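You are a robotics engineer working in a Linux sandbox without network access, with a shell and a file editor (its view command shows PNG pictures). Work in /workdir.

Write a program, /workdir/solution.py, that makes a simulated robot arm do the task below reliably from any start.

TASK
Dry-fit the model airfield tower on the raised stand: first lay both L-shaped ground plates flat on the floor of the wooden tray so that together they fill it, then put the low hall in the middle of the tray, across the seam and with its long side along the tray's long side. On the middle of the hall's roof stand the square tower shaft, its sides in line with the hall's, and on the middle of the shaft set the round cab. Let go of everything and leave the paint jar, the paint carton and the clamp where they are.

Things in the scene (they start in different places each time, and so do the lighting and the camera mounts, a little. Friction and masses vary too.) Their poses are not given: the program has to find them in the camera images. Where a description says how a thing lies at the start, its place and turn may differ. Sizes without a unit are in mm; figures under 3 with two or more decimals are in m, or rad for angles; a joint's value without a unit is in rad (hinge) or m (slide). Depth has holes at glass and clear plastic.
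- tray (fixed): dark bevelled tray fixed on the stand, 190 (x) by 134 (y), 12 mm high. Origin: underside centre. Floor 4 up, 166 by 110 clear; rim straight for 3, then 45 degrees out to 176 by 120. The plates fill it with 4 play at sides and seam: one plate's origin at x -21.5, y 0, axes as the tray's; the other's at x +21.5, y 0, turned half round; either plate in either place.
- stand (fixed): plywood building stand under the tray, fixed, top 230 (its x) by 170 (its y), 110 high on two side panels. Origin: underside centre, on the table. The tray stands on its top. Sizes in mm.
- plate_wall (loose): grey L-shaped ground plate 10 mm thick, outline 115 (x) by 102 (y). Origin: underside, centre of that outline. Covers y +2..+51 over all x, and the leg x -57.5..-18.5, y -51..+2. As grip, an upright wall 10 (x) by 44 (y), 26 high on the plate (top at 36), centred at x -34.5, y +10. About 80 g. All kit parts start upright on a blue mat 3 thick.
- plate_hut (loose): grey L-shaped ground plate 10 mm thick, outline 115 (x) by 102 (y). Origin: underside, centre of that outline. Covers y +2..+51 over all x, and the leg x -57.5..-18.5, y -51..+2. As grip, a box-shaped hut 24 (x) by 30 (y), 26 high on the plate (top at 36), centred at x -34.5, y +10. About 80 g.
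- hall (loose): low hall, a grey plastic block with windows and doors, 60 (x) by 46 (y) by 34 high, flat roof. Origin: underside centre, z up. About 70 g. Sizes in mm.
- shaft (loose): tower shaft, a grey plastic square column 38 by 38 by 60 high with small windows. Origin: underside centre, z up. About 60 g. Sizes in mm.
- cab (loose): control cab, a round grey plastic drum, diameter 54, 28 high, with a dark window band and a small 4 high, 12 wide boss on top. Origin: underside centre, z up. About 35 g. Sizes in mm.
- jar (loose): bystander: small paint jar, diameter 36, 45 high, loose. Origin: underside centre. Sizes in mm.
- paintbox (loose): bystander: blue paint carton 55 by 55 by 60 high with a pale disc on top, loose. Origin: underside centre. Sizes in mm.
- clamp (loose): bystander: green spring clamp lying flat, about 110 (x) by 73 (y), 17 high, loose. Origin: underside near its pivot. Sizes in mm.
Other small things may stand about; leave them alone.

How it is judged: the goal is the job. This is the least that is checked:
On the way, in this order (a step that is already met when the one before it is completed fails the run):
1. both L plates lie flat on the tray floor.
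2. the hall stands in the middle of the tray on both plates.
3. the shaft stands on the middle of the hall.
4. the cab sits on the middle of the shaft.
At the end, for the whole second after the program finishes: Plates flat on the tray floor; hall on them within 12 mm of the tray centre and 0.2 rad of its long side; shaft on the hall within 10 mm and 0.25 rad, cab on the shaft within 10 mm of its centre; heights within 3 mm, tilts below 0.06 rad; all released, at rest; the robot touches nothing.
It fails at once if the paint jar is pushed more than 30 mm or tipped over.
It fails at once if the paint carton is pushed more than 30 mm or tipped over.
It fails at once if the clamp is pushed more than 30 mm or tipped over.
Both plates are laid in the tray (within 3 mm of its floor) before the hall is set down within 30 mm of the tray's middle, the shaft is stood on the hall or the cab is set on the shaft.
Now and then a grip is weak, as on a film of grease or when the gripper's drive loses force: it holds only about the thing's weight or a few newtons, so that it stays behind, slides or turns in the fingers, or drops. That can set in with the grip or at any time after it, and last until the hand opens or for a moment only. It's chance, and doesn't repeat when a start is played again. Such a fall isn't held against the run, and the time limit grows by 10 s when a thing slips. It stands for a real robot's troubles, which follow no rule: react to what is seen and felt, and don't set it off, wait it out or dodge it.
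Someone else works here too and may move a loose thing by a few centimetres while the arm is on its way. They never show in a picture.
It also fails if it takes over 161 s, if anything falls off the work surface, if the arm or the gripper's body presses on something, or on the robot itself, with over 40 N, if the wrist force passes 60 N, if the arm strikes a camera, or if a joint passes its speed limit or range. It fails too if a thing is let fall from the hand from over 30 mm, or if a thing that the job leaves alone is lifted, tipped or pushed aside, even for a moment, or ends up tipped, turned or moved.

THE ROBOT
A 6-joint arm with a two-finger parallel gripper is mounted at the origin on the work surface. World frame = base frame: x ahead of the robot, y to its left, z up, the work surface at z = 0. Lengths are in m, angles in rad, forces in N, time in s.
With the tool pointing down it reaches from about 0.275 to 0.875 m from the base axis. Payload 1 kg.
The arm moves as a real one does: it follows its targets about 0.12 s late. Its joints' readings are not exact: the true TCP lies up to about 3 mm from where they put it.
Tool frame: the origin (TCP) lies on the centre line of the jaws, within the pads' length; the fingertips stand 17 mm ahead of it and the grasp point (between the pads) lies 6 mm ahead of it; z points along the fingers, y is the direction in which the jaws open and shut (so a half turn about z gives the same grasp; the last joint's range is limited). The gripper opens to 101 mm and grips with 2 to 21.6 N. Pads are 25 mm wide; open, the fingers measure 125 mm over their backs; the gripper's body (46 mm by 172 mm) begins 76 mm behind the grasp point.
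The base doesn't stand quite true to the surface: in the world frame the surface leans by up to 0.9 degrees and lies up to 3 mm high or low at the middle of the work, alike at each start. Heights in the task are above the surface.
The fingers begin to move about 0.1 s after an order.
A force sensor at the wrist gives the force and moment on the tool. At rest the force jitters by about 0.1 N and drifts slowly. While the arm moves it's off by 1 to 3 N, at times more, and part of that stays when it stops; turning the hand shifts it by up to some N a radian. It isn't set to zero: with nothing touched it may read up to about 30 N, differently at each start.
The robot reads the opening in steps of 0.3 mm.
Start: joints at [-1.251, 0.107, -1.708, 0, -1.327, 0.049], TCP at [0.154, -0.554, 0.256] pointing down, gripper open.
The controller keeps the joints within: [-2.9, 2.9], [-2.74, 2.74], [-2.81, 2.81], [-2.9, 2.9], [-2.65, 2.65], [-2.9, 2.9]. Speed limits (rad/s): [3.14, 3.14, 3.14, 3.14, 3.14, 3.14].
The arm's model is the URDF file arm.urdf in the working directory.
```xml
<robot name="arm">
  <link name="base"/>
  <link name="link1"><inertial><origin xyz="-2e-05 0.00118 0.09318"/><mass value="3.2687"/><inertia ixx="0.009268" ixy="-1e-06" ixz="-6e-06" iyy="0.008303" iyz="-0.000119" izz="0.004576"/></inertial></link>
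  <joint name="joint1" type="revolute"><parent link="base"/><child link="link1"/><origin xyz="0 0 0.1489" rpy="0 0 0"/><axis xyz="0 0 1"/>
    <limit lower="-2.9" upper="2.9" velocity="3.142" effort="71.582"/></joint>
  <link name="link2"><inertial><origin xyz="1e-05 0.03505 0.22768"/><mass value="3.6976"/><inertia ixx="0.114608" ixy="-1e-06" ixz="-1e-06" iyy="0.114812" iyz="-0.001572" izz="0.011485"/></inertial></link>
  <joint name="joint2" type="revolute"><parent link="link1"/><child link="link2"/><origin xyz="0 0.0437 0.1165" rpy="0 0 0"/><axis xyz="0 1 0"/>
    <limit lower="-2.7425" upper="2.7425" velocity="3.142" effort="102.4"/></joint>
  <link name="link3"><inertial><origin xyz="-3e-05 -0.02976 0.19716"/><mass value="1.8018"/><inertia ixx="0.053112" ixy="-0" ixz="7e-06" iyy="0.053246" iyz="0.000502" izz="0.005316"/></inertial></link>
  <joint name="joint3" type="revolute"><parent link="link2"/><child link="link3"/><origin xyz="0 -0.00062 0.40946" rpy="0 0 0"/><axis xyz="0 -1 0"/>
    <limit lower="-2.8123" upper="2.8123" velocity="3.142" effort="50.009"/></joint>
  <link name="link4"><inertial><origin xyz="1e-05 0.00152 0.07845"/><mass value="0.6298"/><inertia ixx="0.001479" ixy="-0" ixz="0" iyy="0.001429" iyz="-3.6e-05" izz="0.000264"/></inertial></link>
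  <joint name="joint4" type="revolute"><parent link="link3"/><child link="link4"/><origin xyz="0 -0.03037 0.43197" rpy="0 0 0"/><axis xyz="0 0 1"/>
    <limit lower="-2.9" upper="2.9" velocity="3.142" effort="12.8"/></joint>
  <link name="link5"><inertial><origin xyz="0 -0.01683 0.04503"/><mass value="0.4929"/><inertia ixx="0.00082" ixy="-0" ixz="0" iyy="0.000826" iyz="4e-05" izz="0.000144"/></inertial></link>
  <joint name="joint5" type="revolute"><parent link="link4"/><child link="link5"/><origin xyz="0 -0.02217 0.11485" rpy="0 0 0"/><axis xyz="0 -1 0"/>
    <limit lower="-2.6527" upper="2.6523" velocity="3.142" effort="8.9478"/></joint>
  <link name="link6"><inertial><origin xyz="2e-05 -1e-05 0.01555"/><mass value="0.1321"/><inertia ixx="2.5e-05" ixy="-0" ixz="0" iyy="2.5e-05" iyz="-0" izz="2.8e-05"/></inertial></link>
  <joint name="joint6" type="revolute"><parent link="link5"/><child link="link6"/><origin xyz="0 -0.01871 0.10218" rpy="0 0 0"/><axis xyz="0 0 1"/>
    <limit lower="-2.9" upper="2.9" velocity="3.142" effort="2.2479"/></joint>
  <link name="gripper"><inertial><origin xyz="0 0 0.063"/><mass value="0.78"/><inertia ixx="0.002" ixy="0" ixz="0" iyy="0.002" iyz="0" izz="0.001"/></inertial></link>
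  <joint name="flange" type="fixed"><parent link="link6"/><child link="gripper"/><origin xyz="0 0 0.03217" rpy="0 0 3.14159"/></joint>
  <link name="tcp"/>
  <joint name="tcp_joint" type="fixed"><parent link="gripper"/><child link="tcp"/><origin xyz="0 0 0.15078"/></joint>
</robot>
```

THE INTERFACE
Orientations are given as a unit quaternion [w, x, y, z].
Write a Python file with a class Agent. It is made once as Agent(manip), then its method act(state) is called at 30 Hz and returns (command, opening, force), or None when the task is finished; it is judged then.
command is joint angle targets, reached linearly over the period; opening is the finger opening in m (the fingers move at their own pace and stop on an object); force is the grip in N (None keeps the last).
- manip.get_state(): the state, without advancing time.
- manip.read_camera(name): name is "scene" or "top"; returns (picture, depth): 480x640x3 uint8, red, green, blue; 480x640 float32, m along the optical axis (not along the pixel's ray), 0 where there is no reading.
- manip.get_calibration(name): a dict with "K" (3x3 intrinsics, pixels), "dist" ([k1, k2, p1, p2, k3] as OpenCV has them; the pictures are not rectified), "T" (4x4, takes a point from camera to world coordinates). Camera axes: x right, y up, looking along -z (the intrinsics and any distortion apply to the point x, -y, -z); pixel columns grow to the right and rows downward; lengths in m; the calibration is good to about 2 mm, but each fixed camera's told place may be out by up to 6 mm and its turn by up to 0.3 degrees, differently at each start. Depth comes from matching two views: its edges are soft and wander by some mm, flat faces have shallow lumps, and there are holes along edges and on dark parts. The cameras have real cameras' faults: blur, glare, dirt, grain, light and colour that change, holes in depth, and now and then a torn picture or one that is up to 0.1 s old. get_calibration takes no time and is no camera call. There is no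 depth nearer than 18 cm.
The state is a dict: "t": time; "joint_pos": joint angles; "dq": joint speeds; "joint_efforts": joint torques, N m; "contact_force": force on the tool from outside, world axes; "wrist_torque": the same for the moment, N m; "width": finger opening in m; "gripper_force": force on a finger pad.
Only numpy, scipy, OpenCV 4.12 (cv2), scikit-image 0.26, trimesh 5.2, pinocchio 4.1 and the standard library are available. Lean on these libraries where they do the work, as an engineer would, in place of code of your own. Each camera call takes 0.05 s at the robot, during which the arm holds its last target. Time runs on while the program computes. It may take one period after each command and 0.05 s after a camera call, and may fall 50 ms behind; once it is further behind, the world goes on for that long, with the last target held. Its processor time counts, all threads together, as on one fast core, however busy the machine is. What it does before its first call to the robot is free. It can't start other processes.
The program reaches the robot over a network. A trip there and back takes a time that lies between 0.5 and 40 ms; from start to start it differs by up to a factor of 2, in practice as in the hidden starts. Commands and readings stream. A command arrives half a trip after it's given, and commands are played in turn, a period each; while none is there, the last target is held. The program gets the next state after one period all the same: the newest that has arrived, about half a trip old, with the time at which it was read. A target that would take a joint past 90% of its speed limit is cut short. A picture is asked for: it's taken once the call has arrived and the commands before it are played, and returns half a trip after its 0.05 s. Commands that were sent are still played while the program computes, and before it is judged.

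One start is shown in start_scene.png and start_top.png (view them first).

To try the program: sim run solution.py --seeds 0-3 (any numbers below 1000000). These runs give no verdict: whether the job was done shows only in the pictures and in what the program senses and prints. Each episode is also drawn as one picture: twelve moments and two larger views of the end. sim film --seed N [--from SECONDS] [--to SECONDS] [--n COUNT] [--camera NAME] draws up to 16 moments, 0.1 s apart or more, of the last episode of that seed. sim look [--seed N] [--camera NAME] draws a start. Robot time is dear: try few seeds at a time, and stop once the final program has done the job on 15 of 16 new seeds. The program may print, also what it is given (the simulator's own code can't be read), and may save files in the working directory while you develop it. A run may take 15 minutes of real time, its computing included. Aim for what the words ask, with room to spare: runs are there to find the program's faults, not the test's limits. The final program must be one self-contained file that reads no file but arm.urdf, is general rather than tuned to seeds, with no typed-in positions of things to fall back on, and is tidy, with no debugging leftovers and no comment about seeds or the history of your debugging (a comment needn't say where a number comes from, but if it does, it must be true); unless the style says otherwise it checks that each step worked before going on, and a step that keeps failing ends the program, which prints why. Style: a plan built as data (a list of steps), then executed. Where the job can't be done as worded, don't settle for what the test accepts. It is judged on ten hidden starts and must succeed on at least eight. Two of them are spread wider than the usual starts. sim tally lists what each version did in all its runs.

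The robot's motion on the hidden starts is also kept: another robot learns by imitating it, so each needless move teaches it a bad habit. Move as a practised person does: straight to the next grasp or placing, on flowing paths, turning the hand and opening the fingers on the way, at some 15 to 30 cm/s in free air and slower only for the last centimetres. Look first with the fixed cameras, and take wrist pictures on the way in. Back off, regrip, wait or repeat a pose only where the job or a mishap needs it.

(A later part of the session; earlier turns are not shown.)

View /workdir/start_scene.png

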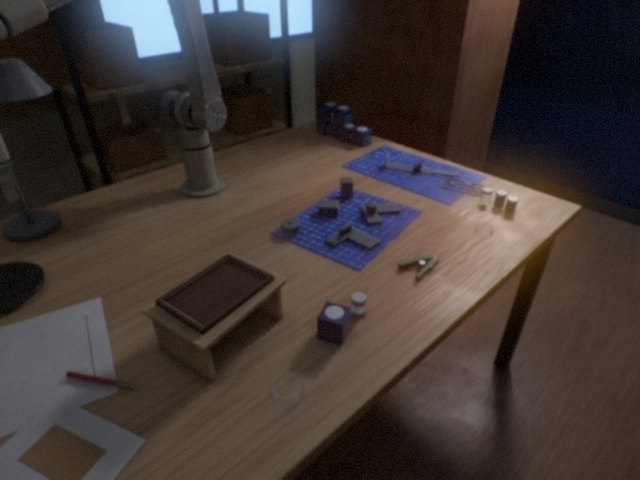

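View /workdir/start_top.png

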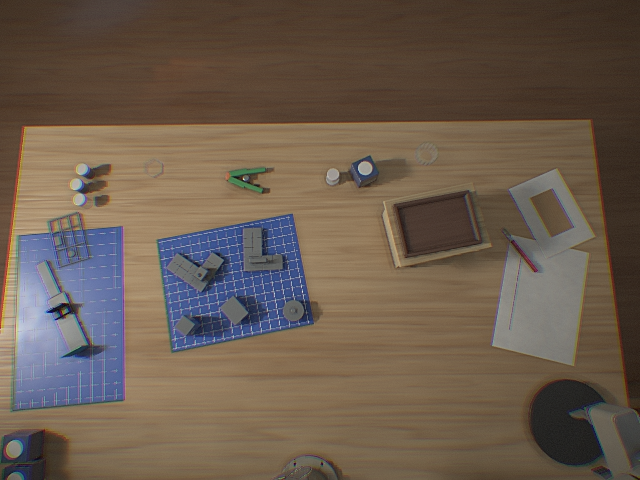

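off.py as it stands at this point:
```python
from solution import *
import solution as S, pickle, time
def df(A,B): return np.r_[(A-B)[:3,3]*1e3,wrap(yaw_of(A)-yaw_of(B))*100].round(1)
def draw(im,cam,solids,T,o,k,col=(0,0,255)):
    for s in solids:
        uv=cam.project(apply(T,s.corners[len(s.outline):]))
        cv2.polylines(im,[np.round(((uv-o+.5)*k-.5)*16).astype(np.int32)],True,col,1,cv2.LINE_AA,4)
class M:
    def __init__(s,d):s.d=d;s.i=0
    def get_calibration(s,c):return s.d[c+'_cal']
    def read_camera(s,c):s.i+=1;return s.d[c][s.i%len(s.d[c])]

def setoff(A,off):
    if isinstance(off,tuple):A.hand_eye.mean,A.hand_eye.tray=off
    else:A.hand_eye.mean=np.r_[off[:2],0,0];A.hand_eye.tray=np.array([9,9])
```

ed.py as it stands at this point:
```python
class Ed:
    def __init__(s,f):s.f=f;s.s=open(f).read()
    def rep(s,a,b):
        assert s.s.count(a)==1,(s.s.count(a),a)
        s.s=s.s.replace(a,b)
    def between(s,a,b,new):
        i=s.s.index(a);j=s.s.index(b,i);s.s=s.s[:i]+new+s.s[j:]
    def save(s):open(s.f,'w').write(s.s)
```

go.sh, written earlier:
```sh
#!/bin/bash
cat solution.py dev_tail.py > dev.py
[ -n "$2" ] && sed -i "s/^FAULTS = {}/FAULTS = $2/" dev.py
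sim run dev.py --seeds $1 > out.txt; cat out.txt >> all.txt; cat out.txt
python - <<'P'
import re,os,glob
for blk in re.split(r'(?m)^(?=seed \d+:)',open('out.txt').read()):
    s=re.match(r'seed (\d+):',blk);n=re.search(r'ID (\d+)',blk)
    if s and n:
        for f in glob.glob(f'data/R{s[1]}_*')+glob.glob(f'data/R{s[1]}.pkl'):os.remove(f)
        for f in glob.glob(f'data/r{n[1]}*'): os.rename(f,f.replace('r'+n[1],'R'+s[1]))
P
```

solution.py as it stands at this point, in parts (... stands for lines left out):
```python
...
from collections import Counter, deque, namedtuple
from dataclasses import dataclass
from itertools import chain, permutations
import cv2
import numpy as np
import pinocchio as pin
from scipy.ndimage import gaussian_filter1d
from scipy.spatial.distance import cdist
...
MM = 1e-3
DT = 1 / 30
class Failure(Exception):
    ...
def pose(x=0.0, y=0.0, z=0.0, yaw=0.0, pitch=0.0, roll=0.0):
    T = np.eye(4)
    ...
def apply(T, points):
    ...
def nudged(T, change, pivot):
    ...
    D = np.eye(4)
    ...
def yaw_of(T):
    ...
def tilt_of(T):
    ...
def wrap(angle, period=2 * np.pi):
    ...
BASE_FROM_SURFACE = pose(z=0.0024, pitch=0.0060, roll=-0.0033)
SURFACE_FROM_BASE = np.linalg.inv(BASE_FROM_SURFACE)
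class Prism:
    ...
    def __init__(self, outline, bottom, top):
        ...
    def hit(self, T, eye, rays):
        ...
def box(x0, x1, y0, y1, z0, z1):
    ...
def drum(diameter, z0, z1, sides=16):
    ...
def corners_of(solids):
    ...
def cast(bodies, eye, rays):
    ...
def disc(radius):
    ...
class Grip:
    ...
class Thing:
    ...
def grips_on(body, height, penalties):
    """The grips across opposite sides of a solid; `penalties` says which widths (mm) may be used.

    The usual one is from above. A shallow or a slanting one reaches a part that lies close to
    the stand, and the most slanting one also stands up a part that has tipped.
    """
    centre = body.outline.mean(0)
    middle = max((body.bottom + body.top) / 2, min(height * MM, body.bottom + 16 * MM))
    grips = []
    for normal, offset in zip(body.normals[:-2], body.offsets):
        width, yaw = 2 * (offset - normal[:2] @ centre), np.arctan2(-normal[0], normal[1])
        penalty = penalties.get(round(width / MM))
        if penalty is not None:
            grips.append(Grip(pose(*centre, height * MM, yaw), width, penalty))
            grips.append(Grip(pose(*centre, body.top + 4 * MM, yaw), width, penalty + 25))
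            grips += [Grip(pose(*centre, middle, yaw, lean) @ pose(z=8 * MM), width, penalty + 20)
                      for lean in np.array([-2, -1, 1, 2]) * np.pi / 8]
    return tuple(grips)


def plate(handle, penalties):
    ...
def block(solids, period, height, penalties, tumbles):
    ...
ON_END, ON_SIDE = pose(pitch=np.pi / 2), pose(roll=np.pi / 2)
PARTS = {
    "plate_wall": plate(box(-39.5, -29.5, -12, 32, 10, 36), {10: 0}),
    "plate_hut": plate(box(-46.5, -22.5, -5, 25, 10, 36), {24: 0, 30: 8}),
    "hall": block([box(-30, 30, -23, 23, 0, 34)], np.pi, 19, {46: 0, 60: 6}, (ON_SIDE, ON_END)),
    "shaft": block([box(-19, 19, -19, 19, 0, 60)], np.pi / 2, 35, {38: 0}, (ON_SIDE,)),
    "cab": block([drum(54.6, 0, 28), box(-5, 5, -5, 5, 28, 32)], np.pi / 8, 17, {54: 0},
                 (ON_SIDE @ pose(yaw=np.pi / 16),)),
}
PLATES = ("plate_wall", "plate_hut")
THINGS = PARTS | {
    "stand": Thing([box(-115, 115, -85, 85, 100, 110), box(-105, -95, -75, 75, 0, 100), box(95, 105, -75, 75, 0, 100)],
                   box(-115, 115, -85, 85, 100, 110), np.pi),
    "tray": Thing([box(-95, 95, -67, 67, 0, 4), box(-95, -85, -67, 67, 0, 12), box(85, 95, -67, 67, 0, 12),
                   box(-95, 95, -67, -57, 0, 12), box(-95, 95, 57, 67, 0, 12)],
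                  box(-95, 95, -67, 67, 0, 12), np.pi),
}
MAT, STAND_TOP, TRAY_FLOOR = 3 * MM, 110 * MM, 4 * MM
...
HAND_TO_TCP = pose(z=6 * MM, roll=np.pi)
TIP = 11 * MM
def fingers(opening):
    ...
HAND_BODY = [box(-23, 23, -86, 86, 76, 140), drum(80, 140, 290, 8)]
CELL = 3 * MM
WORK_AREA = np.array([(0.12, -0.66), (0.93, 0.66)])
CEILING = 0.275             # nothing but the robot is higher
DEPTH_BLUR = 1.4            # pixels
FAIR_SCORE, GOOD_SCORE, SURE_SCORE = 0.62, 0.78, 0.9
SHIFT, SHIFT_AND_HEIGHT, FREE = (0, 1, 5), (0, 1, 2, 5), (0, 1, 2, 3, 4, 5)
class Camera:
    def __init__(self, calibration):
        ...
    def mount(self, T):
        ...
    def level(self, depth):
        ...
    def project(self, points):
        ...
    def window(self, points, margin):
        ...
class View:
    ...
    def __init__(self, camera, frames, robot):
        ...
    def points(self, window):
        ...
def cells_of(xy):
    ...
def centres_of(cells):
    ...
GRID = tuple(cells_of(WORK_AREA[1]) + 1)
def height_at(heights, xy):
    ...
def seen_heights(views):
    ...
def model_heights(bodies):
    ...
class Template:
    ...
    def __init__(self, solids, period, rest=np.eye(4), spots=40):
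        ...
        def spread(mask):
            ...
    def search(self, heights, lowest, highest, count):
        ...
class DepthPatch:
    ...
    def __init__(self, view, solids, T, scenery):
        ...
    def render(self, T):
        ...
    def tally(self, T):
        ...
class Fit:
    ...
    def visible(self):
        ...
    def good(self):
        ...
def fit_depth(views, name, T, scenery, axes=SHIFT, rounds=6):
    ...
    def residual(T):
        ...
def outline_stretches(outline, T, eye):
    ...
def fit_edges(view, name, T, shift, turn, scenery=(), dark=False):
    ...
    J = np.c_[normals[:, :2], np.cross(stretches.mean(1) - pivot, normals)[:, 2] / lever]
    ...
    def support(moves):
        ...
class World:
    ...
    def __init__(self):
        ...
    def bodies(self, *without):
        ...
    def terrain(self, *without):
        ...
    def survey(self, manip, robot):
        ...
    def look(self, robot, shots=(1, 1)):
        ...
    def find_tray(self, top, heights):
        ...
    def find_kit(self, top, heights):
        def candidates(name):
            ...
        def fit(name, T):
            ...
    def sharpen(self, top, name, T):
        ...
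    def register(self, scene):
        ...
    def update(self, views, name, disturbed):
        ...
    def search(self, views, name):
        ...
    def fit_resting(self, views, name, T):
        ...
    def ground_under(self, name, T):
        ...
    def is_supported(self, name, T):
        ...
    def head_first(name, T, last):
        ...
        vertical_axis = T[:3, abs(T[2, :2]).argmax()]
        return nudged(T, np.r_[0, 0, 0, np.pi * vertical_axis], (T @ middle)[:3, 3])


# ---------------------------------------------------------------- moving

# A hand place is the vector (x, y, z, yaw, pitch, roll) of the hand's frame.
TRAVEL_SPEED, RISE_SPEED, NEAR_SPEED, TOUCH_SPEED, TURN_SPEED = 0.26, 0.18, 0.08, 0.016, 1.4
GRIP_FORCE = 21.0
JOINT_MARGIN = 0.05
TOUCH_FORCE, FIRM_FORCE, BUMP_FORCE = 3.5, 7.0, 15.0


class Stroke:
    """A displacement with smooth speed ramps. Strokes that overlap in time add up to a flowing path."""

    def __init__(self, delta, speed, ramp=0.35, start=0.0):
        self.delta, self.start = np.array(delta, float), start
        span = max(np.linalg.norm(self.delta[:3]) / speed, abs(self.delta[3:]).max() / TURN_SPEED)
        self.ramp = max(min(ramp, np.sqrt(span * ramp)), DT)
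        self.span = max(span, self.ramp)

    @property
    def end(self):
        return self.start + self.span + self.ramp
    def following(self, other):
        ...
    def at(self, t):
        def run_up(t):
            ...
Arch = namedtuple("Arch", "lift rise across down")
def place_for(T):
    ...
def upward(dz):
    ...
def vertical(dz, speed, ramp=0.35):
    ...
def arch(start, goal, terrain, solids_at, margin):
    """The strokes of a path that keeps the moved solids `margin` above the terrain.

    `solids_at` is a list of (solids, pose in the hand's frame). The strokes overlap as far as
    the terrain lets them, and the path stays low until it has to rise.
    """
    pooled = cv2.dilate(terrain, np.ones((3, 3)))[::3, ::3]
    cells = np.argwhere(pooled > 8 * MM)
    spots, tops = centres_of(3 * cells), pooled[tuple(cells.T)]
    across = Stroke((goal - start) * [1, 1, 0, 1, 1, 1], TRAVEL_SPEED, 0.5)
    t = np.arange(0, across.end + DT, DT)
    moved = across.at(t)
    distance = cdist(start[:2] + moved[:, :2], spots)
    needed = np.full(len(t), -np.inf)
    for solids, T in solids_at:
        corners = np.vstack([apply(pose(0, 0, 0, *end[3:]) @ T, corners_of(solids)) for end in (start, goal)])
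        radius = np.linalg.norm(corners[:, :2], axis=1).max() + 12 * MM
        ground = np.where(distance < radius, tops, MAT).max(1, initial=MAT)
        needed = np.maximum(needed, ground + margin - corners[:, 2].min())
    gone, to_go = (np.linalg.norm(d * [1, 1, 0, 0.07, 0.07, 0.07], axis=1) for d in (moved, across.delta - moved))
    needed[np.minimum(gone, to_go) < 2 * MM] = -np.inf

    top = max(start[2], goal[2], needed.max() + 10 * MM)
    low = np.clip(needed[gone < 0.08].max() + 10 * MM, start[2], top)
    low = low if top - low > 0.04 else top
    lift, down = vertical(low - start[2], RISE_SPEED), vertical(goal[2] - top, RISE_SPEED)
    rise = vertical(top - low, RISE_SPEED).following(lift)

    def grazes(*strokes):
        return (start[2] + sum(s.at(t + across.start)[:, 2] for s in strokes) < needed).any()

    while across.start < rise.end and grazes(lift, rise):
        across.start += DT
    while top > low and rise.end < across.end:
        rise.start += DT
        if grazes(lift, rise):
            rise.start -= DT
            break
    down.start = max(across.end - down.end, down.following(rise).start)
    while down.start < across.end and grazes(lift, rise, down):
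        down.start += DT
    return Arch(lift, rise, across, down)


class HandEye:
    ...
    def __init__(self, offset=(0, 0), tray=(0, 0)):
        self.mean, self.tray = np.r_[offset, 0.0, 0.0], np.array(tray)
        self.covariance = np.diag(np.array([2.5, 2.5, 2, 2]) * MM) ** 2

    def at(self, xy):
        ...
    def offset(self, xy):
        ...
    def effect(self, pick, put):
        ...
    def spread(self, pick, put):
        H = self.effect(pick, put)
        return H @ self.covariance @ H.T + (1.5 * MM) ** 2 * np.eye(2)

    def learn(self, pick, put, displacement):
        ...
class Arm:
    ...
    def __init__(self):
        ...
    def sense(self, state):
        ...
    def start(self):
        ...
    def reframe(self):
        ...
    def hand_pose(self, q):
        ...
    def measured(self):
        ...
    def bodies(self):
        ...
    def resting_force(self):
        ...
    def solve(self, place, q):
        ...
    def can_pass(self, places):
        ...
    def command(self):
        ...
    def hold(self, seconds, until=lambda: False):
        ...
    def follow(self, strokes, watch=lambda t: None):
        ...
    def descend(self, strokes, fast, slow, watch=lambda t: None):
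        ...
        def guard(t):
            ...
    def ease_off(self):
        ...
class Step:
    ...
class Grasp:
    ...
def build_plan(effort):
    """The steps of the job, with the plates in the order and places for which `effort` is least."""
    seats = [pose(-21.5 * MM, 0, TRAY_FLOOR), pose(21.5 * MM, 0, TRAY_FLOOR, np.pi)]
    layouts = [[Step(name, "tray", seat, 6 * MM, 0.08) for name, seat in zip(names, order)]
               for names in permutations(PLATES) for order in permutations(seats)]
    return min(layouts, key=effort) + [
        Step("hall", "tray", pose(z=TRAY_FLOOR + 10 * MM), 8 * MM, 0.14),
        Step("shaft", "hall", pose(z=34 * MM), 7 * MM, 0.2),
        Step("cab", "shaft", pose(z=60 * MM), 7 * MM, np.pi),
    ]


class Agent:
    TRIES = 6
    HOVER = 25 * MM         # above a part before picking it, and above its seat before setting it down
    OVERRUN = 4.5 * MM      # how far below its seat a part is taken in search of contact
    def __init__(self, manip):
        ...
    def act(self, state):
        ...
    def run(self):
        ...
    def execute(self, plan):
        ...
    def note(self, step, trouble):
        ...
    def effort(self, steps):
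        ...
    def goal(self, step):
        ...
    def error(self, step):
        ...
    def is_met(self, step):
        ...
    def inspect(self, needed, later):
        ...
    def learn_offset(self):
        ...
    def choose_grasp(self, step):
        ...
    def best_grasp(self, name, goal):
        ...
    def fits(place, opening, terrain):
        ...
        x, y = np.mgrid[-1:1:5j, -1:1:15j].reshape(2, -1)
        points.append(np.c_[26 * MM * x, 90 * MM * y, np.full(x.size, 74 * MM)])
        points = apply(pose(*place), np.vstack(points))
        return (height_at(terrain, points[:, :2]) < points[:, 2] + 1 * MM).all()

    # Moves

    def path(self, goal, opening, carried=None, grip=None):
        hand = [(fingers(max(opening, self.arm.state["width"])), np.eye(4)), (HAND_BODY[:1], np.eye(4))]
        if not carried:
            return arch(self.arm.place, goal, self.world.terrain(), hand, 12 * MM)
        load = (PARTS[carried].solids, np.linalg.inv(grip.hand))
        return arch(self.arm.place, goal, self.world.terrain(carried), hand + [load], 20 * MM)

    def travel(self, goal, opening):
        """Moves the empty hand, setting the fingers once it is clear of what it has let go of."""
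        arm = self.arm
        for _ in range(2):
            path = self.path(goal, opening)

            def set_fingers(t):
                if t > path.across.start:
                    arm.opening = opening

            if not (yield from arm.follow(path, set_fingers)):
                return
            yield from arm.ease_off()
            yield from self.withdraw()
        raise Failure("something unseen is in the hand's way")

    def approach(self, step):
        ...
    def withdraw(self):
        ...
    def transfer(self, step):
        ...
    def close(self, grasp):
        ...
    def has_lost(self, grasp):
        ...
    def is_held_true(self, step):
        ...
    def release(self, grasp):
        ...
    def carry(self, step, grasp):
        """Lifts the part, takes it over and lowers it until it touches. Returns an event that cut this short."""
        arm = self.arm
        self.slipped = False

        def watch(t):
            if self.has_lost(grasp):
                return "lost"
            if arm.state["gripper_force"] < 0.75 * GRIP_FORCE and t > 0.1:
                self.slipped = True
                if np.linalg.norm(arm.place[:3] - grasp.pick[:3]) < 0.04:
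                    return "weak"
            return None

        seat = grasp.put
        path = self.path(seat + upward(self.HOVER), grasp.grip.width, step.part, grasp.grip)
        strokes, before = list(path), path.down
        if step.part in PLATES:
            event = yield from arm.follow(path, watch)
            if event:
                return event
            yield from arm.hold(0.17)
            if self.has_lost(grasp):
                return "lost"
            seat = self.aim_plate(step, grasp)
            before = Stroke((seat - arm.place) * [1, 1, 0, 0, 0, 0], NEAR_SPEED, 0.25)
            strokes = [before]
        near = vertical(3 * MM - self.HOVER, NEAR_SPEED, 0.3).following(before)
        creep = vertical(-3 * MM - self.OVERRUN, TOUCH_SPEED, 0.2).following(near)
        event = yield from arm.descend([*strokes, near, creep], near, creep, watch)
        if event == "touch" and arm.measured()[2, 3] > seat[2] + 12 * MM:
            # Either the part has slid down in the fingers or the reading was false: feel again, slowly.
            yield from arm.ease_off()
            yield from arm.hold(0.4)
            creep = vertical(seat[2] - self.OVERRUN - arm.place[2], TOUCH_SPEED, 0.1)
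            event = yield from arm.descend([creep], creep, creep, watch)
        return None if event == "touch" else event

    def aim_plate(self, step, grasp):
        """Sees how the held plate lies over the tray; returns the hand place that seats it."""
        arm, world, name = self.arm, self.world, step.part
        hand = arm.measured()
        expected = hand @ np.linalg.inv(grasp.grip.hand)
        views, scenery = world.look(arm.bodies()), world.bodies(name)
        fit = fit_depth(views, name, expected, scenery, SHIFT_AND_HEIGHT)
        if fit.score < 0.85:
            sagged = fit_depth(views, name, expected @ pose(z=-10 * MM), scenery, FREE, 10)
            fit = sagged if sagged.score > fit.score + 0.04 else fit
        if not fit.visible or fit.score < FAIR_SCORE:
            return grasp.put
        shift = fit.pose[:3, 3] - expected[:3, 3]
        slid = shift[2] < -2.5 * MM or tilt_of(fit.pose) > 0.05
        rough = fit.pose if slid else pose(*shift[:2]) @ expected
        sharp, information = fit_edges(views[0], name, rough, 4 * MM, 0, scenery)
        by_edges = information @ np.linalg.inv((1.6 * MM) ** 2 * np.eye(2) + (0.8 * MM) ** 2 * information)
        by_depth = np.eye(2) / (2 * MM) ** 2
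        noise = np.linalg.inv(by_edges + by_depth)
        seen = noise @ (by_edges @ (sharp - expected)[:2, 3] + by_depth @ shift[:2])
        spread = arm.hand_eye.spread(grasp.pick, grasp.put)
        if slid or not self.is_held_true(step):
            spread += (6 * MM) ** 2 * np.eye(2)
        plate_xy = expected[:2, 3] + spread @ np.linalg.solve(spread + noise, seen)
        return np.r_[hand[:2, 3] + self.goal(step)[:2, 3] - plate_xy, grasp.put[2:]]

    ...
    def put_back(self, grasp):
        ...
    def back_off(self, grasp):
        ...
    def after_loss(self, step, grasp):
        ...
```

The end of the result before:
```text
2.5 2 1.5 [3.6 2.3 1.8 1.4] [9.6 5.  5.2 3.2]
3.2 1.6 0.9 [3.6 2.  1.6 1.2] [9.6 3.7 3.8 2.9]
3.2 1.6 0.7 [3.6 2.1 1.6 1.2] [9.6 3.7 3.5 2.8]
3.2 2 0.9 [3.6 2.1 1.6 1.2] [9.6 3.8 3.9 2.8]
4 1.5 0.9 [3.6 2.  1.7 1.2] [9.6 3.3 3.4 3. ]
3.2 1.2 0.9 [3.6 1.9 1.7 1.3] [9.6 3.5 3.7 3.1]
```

```bash
cd /workdir; cat > t12.py <<'E'
from off import *
import sys
for seed in sys.argv[1:]:
    sys.argv=['',str(seed)];g={'__name__':'x'};exec(open('show.py').read(),g);L=g['L']
    h0=seen_heights(g['views'](0)[:1]);known=np.zeros(GRID,bool)
    for l in L[2:]: known|=cv2.dilate(model_heights([(THINGS[n].solids,T) for n,T in l[4].items()]),disc(6))>0
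    h=seen_heights(g['views'](len(L)-2)[:1]);d=cv2.morphologyEx(((abs(h-h0)>.009)&~known&(h<.08)&(h0<.08)).astype(np.uint8),cv2.MORPH_OPEN,np.ones((3,3)))
    print(seed,d.sum(),centres_of(np.argwhere(d).mean(0)).round(2) if d.any() else '')
E
python t12.py 0 1 6 16 17 18 19 21 22 23 24 25 26 27 28 | paste - - - - -
python - <<'E'
from ed import Ed
e=Ed('solution.py');rep,between=e.rep,e.between
rep("[2.5, 2.5, 2, 2]","[3.4, 3.4, 1.6, 1.6]");rep("(1.5 * MM) ** 2 * np.eye(2)","(0.9 * MM) ** 2 * np.eye(2)")
rep("expected, scenery, SHIFT_AND_HEIGHT)","expected, scenery, SHIFT_AND_HEIGHT, 10)")
rep('pose(z=60 * MM), 7 * MM','pose(z=60 * MM), 8 * MM')
between("    def path(self","    def travel(",'''    def path(self, goal, opening, carried=None, grip=None):
        moved = [(fingers(max(opening, self.arm.state["width"])), np.eye(4)), (HAND_BODY[:1], np.eye(4))]
        if carried:
            moved.append((PARTS[carried].solids, np.linalg.inv(grip.hand)))
        # The bystanders are not tracked, so they get a berth wide enough for having been moved.
        terrain = np.maximum(self.world.terrain(carried), cv2.dilate(self.world.clutter, np.ones((31, 31))))
        return arch(self.arm.place, goal, terrain, moved, (20 if carried else 12) * MM)

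''')
e.save()
E
./go.sh 20,22,29 "{'plate_wall':1.0,'hall':1.6,'shaft':0.9}"
```

```text
0 9 [0.8  0.59]	1 0 	6 0 	16 12 [ 0.76 -0.13]	17 0 
18 21 [0.74 0.31]	19 0 	21 274 [ 0.54 -0.16]	22 261 [0.59 0.21]	23 0 
24 0 	25 0 	26 0 	27 0 	28 0 
seed 20: ran (15.23 s, 0.52 s of it while the program computed)
  peaks (forces smoothed over 0.04 s; joint_speed as a share of its limit): {'wrist_N': 4.82, 'joint_speed': 0.57}
  printed:
      survey offset [-0.3, 1.2] cpu 0.91 tray [626.3, -172.0]
      8.06 aim plate_hut corr [-1.3, 1.4] he [-0.3, 1.2, 0.0, 0.0]
      9.03 carry plate_hut -> None dz 0.4 f [-0.9, 0.2, 4.4] slipped False turn 1.80 w 24 op 52 lean 0.00
      10.77 upd plate_hut dist ok=True d=[0.9, 2.3, 0.0] yaw 0.008 tilt 0.000 cpu 0.07
      INJECT plate_wall 12.97
      13.11 force fell plate_wall after 1.14
      13.41 carry plate_wall -> lost dz 68.6 f [0.2, -2.8, 1.0] slipped True turn 1.08 w 10 op 38 lean 0.00
    plate_wall: it slipped out of the fingers
      13.78 upd plate_wall dist ok=True d=[8.9, -20.6, 0.0] yaw 0.389 tilt 0.000 cpu 0.10
    Stopped: there is no way to grip the plate_wall where it lies.
    ID 374894
seed 22: ran (14.8 s, 1.67 s of it while the program computed)
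  peaks (forces smoothed over 0.04 s; joint_speed as a share of its limit): {'wrist_N': 2.2, 'joint_speed': 0.27}
  printed:
      survey offset [-0.3, -2.7] cpu 0.92 tray [462.8, -281.2]
      INJECT plate_wall 7.14
      7.28 force fell plate_wall after 1.14
      7.58 carry plate_wall -> lost dz 42.1 f [-1.0, -0.9, 0.6] slipped True turn -1.33 w 10 op 38 lean 0.00
    plate_wall: it slipped out of the fingers
      7.94 upd plate_wall dist ok=False d=[-0.0, 0.0, 0.0] yaw 0.000 tilt 0.000 cpu 0.67
      7.94 upd plate_wall dist ok=False d=[-0.0, 0.0, 0.0] yaw 0.000 tilt 0.000 cpu 0.66
      12.77 upd plate_wall dist ok=False d=[-0.0, 0.0, 0.0] yaw 0.000 tilt 0.000 cpu 0.56
    Stopped: the plate_wall can't be found in a pose in which it can be gripped.
    ID 346846
seed 29: ran (37.46 s, 0.68 s of it while the program computed)
  peaks (forces smoothed over 0.04 s; joint_speed as a share of its limit): {'wrist_N': 5.53, 'joint_speed': 0.82}
  printed:
      survey offset [-1.9, 2.3] cpu 0.95 tray [423.7, 70.6]
      6.95 aim plate_hut corr [-1.2, 0.9] he [-1.9, 2.3, 0.0, 0.0]
      8.05 carry plate_hut -> None dz -2.5 f [0.6, 0.2, 2.6] slipped True turn -0.59 w 24 op 52 lean -0.00
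      10.48 upd plate_hut dist ok=True d=[-0.4, 1.5, 0.0] yaw 0.003 tilt 0.000 cpu 0.04
      12.59 force fell plate_wall after 0.90
      INJECT plate_wall 12.69
      12.82 force fell plate_wall after 1.13
      13.12 carry plate_wall -> lost dz 64.5 f [-1.1, 2.2, 2.3] slipped True turn -1.58 w 10 op 38 lean -0.00
    plate_wall: it slipped out of the fingers
      13.49 upd plate_wall dist ok=True d=[8.4, -11.8, 0.8] yaw -0.005 tilt 0.000 cpu 0.05
      17.8 aim plate_wall corr [-3.2, 0.9] he [-1.9, 2.3, 0.0, 0.0]
      18.77 carry plate_wall -> None dz 0.8 f [-1.0, -0.0, 4.2] slipped False turn -1.06 w 10 op 38 lean -0.39
      21.07 upd plate_wall dist ok=True d=[0.2, -3.1, 0.0] yaw 0.006 tilt 0.000 cpu 0.06
      INJECT hall 23.95
      24.08 force fell hall after 1.76
      24.45 carry hall -> lost dz 58.7 f [0.4, 0.3, 0.6] slipped True turn 1.33 w 46 op 74 lean -0.00
    hall: it slipped out of the fingers
      25.18 upd hall dist ok=True d=[-159.9, -103.2, -115.3] yaw 0.000 tilt 1.571 cpu 0.30
      25.18 upd shaft MOVED ok=True d=[-21.9, -5.8, 0.0] yaw -0.408 tilt 0.000 cpu 0.17
      30.91 carry hall -> None dz 3.2 f [-0.4, 0.3, 4.0] slipped False turn -0.51 w 46 op 74 lean -0.79
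      32.98 upd hall dist ok=True d=[-2.6, -6.9, -0.0] yaw -0.015 tilt 0.000 cpu 0.02
      INJECT shaft 35.18
      35.32 force fell shaft after 1.07
      35.68 carry shaft -> lost dz 25.4 f [-0.1, 1.1, 1.5] slipped True turn 0.75 w 38 op 66 lean -0.00
    shaft: it slipped out of the fingers
      36.05 upd shaft dist ok=True d=[1.5, -0.5, -0.4] yaw 0.455 tilt 0.000 cpu 0.02
    Stopped: there is no way to grip the shaft where it lies.
    ID 378320
seed 20 drawn, picture: /workdir/pics/film_37_20.png
seed 22 drawn, picture: /workdir/pics/film_37_22.png
seed 29 drawn, picture: /workdir/pics/film_37_29.png
3 run
```

```bash
cd /workdir; python show.py 22 12.8:plate_wall; cp a.png b.png; python show.py 29 36:shaft 33:hall; cp a.png c.png; python show.py 20 13.8:plate_wall; python -c "
import cv2,numpy as np;cv2.imwrite('a.png',np.vstack([cv2.imread(f+'.png') for f in 'bca']))"
```

View /workdir/a.png

View /workdir/pics/film_37_29.png

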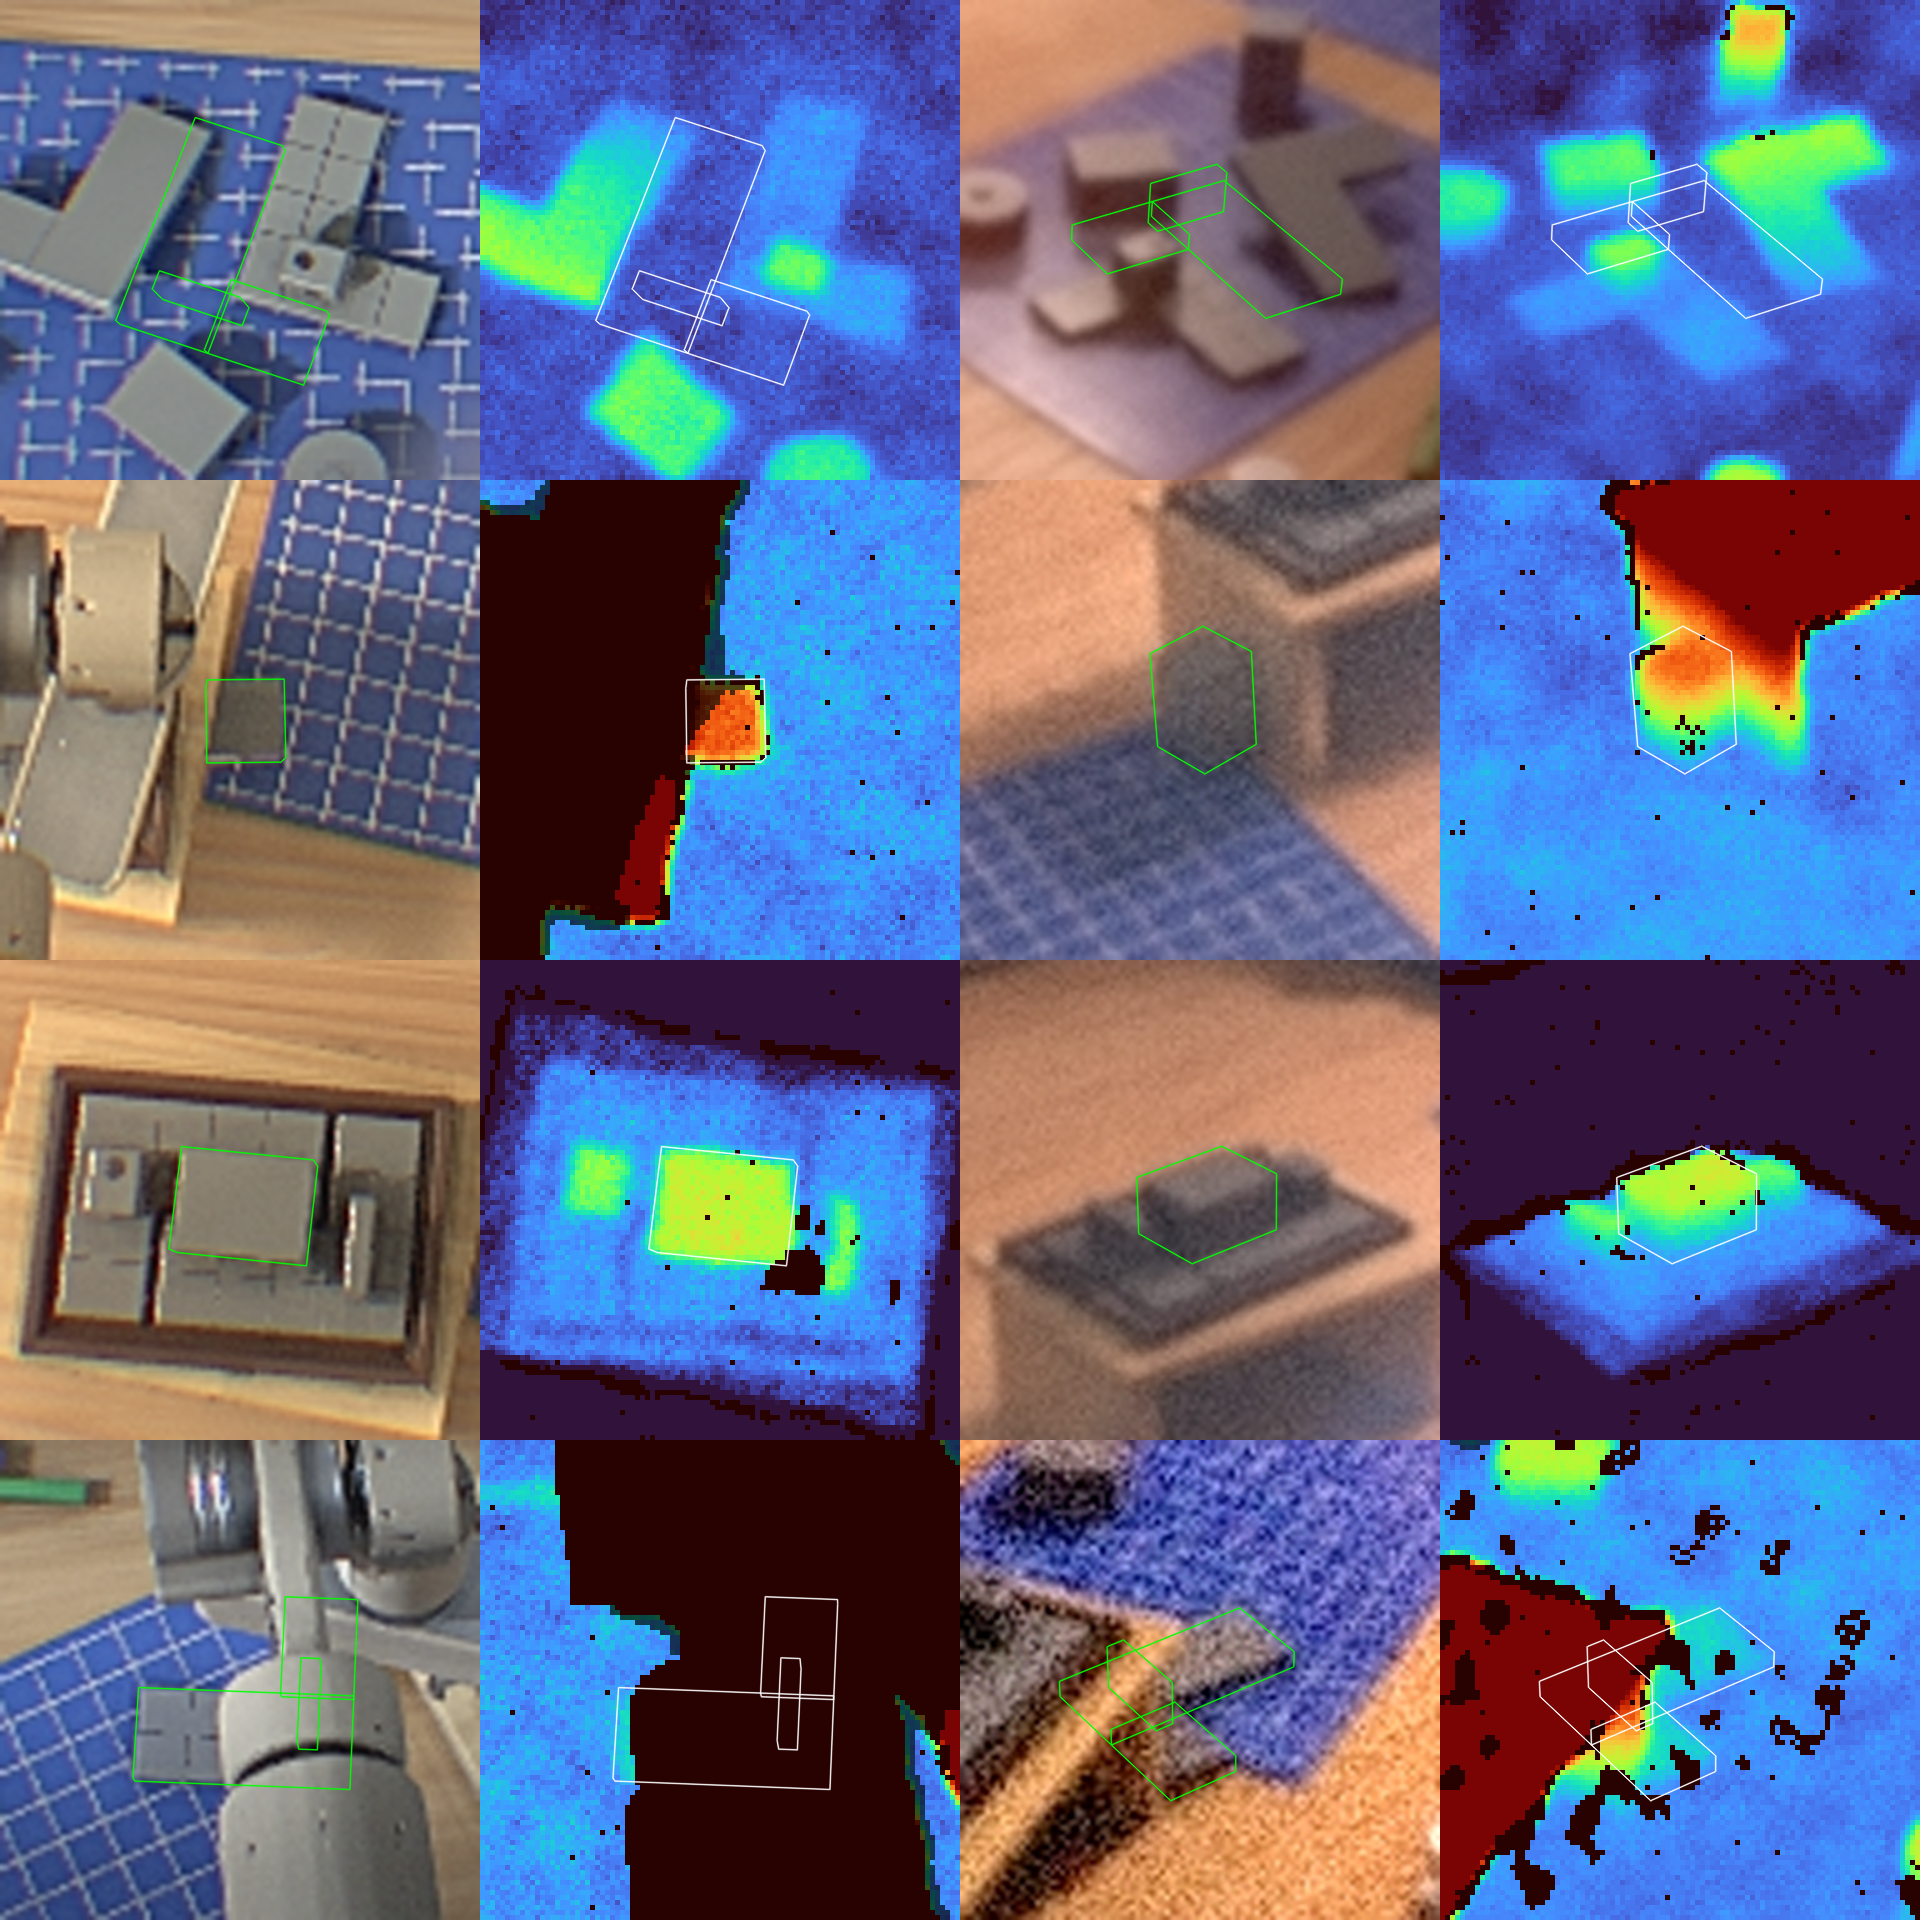

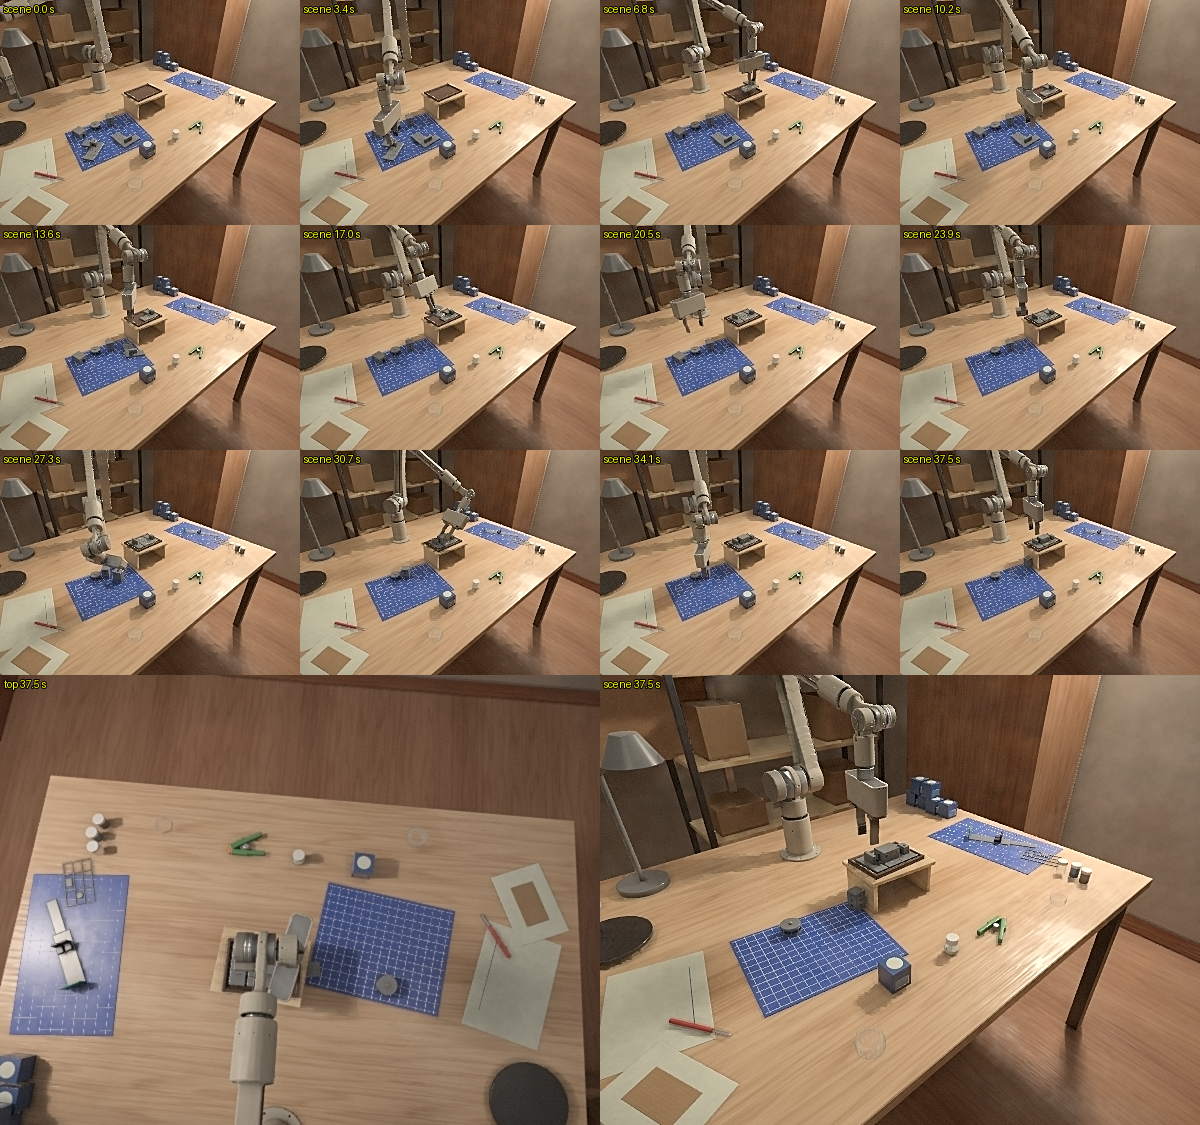

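```bash
cd /workdir; python - <<'E'
import pickle
from ed import Ed
log=pickle.load(open('data/R29.pkl','rb'))[2]
print([(round(s['t'],2),round(s['gripper_force'],1),round(s['width']*1e3,1)) for s,c,p in log if c[1]==0 and 0<s['gripper_force']<18 and s['t']<13][::2])
e=Ed('solution.py');rep,between=e.rep,e.between
between("            grips.append(Grip(pose(*centre, body.top","    return tuple(grips)",'''            cramped = [pose(*centre, middle, yaw, lean) @ pose(z=8 * MM) for lean in np.array([-2, -1, 1, 2]) * np.pi / 8]
            cramped += [pose(*centre, body.top + 4 * MM, yaw) @ pose(x=x * MM) for x in (0, -7, 7)]
            grips += [Grip(hand, width, penalty + 20 + i) for i, hand in enumerate(cramped)]
''')
rep("penalty + 20 + i) for i, hand in enumerate(cramped)]","penalty + extra) for hand, extra in zip(cramped, (20,) * 4 + (25, 28, 28))]")
between("            cramped = [","    return tuple(grips)",'''            grips += [Grip(pose(*centre, middle, yaw, lean) @ pose(z=8 * MM), width, penalty + 20)
                      for lean in np.array([-2, -1, 1, 2]) * np.pi / 8]
            grips += [Grip(pose(*centre, body.top + 4 * MM, yaw) @ pose(x=x * MM), width, penalty + 25 + abs(x))
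                      for x in (0, -8, 8)]
''')
rep("{10: 0}","{10: 0, 44: 15}")
rep('''    def __init__(self, delta, speed, ramp=0.35, start=0.0):
        self.delta, self.start = np.array(delta, float), start
        span = max(np.linalg.norm(self.delta[:3]) / speed, abs(self.delta[3:]).max() / TURN_SPEED)
''','''    def __init__(self, delta, speed, ramp=0.35):
        self.delta, self.start = np.array(delta, float), 0.0
        span = max(np.linalg.norm(self.delta[:3]), TURN_RADIUS * abs(self.delta[3:]).max()) / speed
''')
rep("TRAVEL_SPEED, RISE_SPEED, NEAR_SPEED, TOUCH_SPEED, TURN_SPEED = 0.26, 0.18, 0.08, 0.016, 1.4\n",
"TRAVEL_SPEED, RISE_SPEED, NEAR_SPEED, TOUCH_SPEED = 0.26, 0.18, 0.08, 0.016\nTURN_RADIUS = 0.185         # a turn of the hand takes as long as a move along an arc of this radius\n")
rep("    across = Stroke((goal - start) * [1, 1, 0, 1, 1, 1], TRAVEL_SPEED, 0.5)","    leaning = abs(np.r_[start[4:], goal[4:]]).max() > 0.3\n    across = Stroke((goal - start) * [1, 1, 0, 1, 1, 1], TRAVEL_SPEED * (0.6 if leaning else 1), 0.5)")
rep("""        seat = grasp.put
        path =""","""        slide = self.way_out(step.part)
        if slide is not None and np.linalg.norm(arm.place - grasp.pick) < 5 * MM:
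            event = yield from arm.follow([Stroke(slide, NEAR_SPEED)], watch)
            if event:
                return event
        seat = grasp.put
        path =""")
rep("    def aim_plate(",'''    def way_out(self, name):
        """The move that frees a part lying under or right beside the edge of the stand's top, if it does."""
        stand, T = self.world.poses["stand"], self.world.poses[name]
        top = THINGS["stand"].outline
        corners = apply(np.linalg.inv(stand) @ T, corners_of(PARTS[name].solids))
        gaps = (corners @ top.normals[:4].T - top.offsets[:4]).min(0)
        if T[2, 3] > STAND_TOP / 2 or gaps.max() > 5 * MM:
            return None
        return np.r_[(10 * MM - gaps.max()) * stand[:2, :3] @ top.normals[gaps.argmax()], 5 * MM, 0, 0, 0]

    def aim_plate(''')
e.save()
E
cat > t13.py <<'E'
from off import *
import sys
for seed,n in((20,'plate_wall'),(29,'shaft')):
    sys.argv=['',str(seed)];g={'__name__':'x'};exec(open('show.py').read(),g)
    a=Agent(None);a.world=g['world'](2);a.world.poses=g['P'];a.arm.sense(g['log'][-1][0]);a.arm.start();P=g['P']
    t0=time.process_time()
    goal=P['tray']@pose(z=.048) if n=='shaft' else P['plate_hut']@pose(.046,0,0,np.pi)
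    G=a.best_grasp(n,goal);print(G and (G.grip.width,G.grip.penalty,G.opening,G.pick.round(3)),a.way_out(n),time.process_time()-t0)
E
python t13.py; ./go.sh 20 "{'plate_wall':1.0,'shaft':0.85}"
```

```text
[(4.05, 0.2, 29.5), (7.95, 16.0, 23.8), (8.02, 15.1, 23.8), (11.62, 0.0, 15.6), (12.59, 9.4, 9.9), (12.66, 7.3, 9.9)]
(np.float64(0.044), 35, np.float64(0.072), array([ 6.08e-01, -1.00e-03,  3.60e-02, -1.76e+00, -3.93e-01,  0.00e+00])) [-0.00405134  0.01137211  0.005       0.          0.          0.        ] 0.06192096299999994
(np.float64(0.038), 33, np.float64(0.066), array([ 0.436, -0.064,  0.067,  1.68 , -0.   ,  0.   ])) [-0.00126404 -0.01548331  0.005       0.          0.          0.        ] 0.06234353699999984
seed 20: ran (52.53 s, 0.94 s of it while the program computed)
  peaks (forces smoothed over 0.04 s; joint_speed as a share of its limit): {'wrist_N': 4.86, 'joint_speed': 0.57}
  printed:
      survey offset [-0.1, 1.5] cpu 0.93 tray [626.7, -171.4]
      8.1 aim plate_hut corr [-1.7, 1.5] he [-0.1, 1.5, 0.0, 0.0]
      9.07 carry plate_hut -> None dz 0.5 f [-0.9, 0.4, 4.3] slipped False turn 1.81 w 24 op 52 lean 0.00
      10.81 upd plate_hut dist ok=True d=[0.6, 1.9, 0.0] yaw 0.004 tilt 0.000 cpu 0.05
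      INJECT plate_wall 13.05
      13.18 force fell plate_wall after 1.16
      13.48 carry plate_wall -> lost dz 68.2 f [0.6, -3.0, 0.9] slipped True turn 1.08 w 10 op 38 lean 0.00
    plate_wall: it slipped out of the fingers
      13.85 upd plate_wall dist ok=False d=[0.0, 0.0, 0.0] yaw -0.000 tilt 0.000 cpu 0.49
      13.85 upd plate_wall dist ok=True d=[1.1, -14.8, 0.0] yaw 0.464 tilt 0.000 cpu 0.09
      21.39 aim plate_wall corr [1.7, -0.5] he [2.8, 1.1, 0.7, -0.6]
      22.43 carry plate_wall -> None dz 0.4 f [-0.6, 0.3, 4.1] slipped False turn 0.38 w 44 op 72 lean -0.39
      25.97 upd plate_wall dist ok=True d=[-1.9, -2.7, 0.0] yaw 0.005 tilt 0.000 cpu 0.05
      30.04 carry hall -> None dz 0.2 f [-1.0, 0.4, 4.3] slipped False turn 1.25 w 46 op 74 lean -0.00
      31.94 upd hall dist ok=True d=[0.7, -0.0, -0.0] yaw 0.002 tilt 0.000 cpu 0.01
      INJECT shaft 34.08
      34.22 force fell shaft after 1.00
      34.58 carry shaft -> lost dz 17.5 f [0.4, -1.5, 1.7] slipped True turn -0.23 w 38 op 66 lean -0.00
    shaft: it slipped out of the fingers
      34.95 upd shaft dist ok=True d=[-35.8, 89.7, -88.0] yaw 2.405 tilt 1.571 cpu 0.24
      41.86 carry shaft -> None dz -2.5 f [0.1, -0.3, 1.7] slipped False turn 0.61 w 38 op 66 lean 0.79
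      45.79 upd shaft dist ok=True d=[-0.2, -0.6, -0.0] yaw -0.055 tilt 0.000 cpu 0.02
      50.1 carry cab -> None dz 0.2 f [-0.9, 0.5, 3.8] slipped False turn 0.00 w 54 op 82 lean -0.00
      51.07 upd cab dist ok=True d=[-2.4, -3.2, 0.0] yaw -0.128 tilt 0.000 cpu 0.02
    The tower stands.
    ID 374894
seed 20 drawn, picture: /workdir/pics/film_38_20.png
1 run
```

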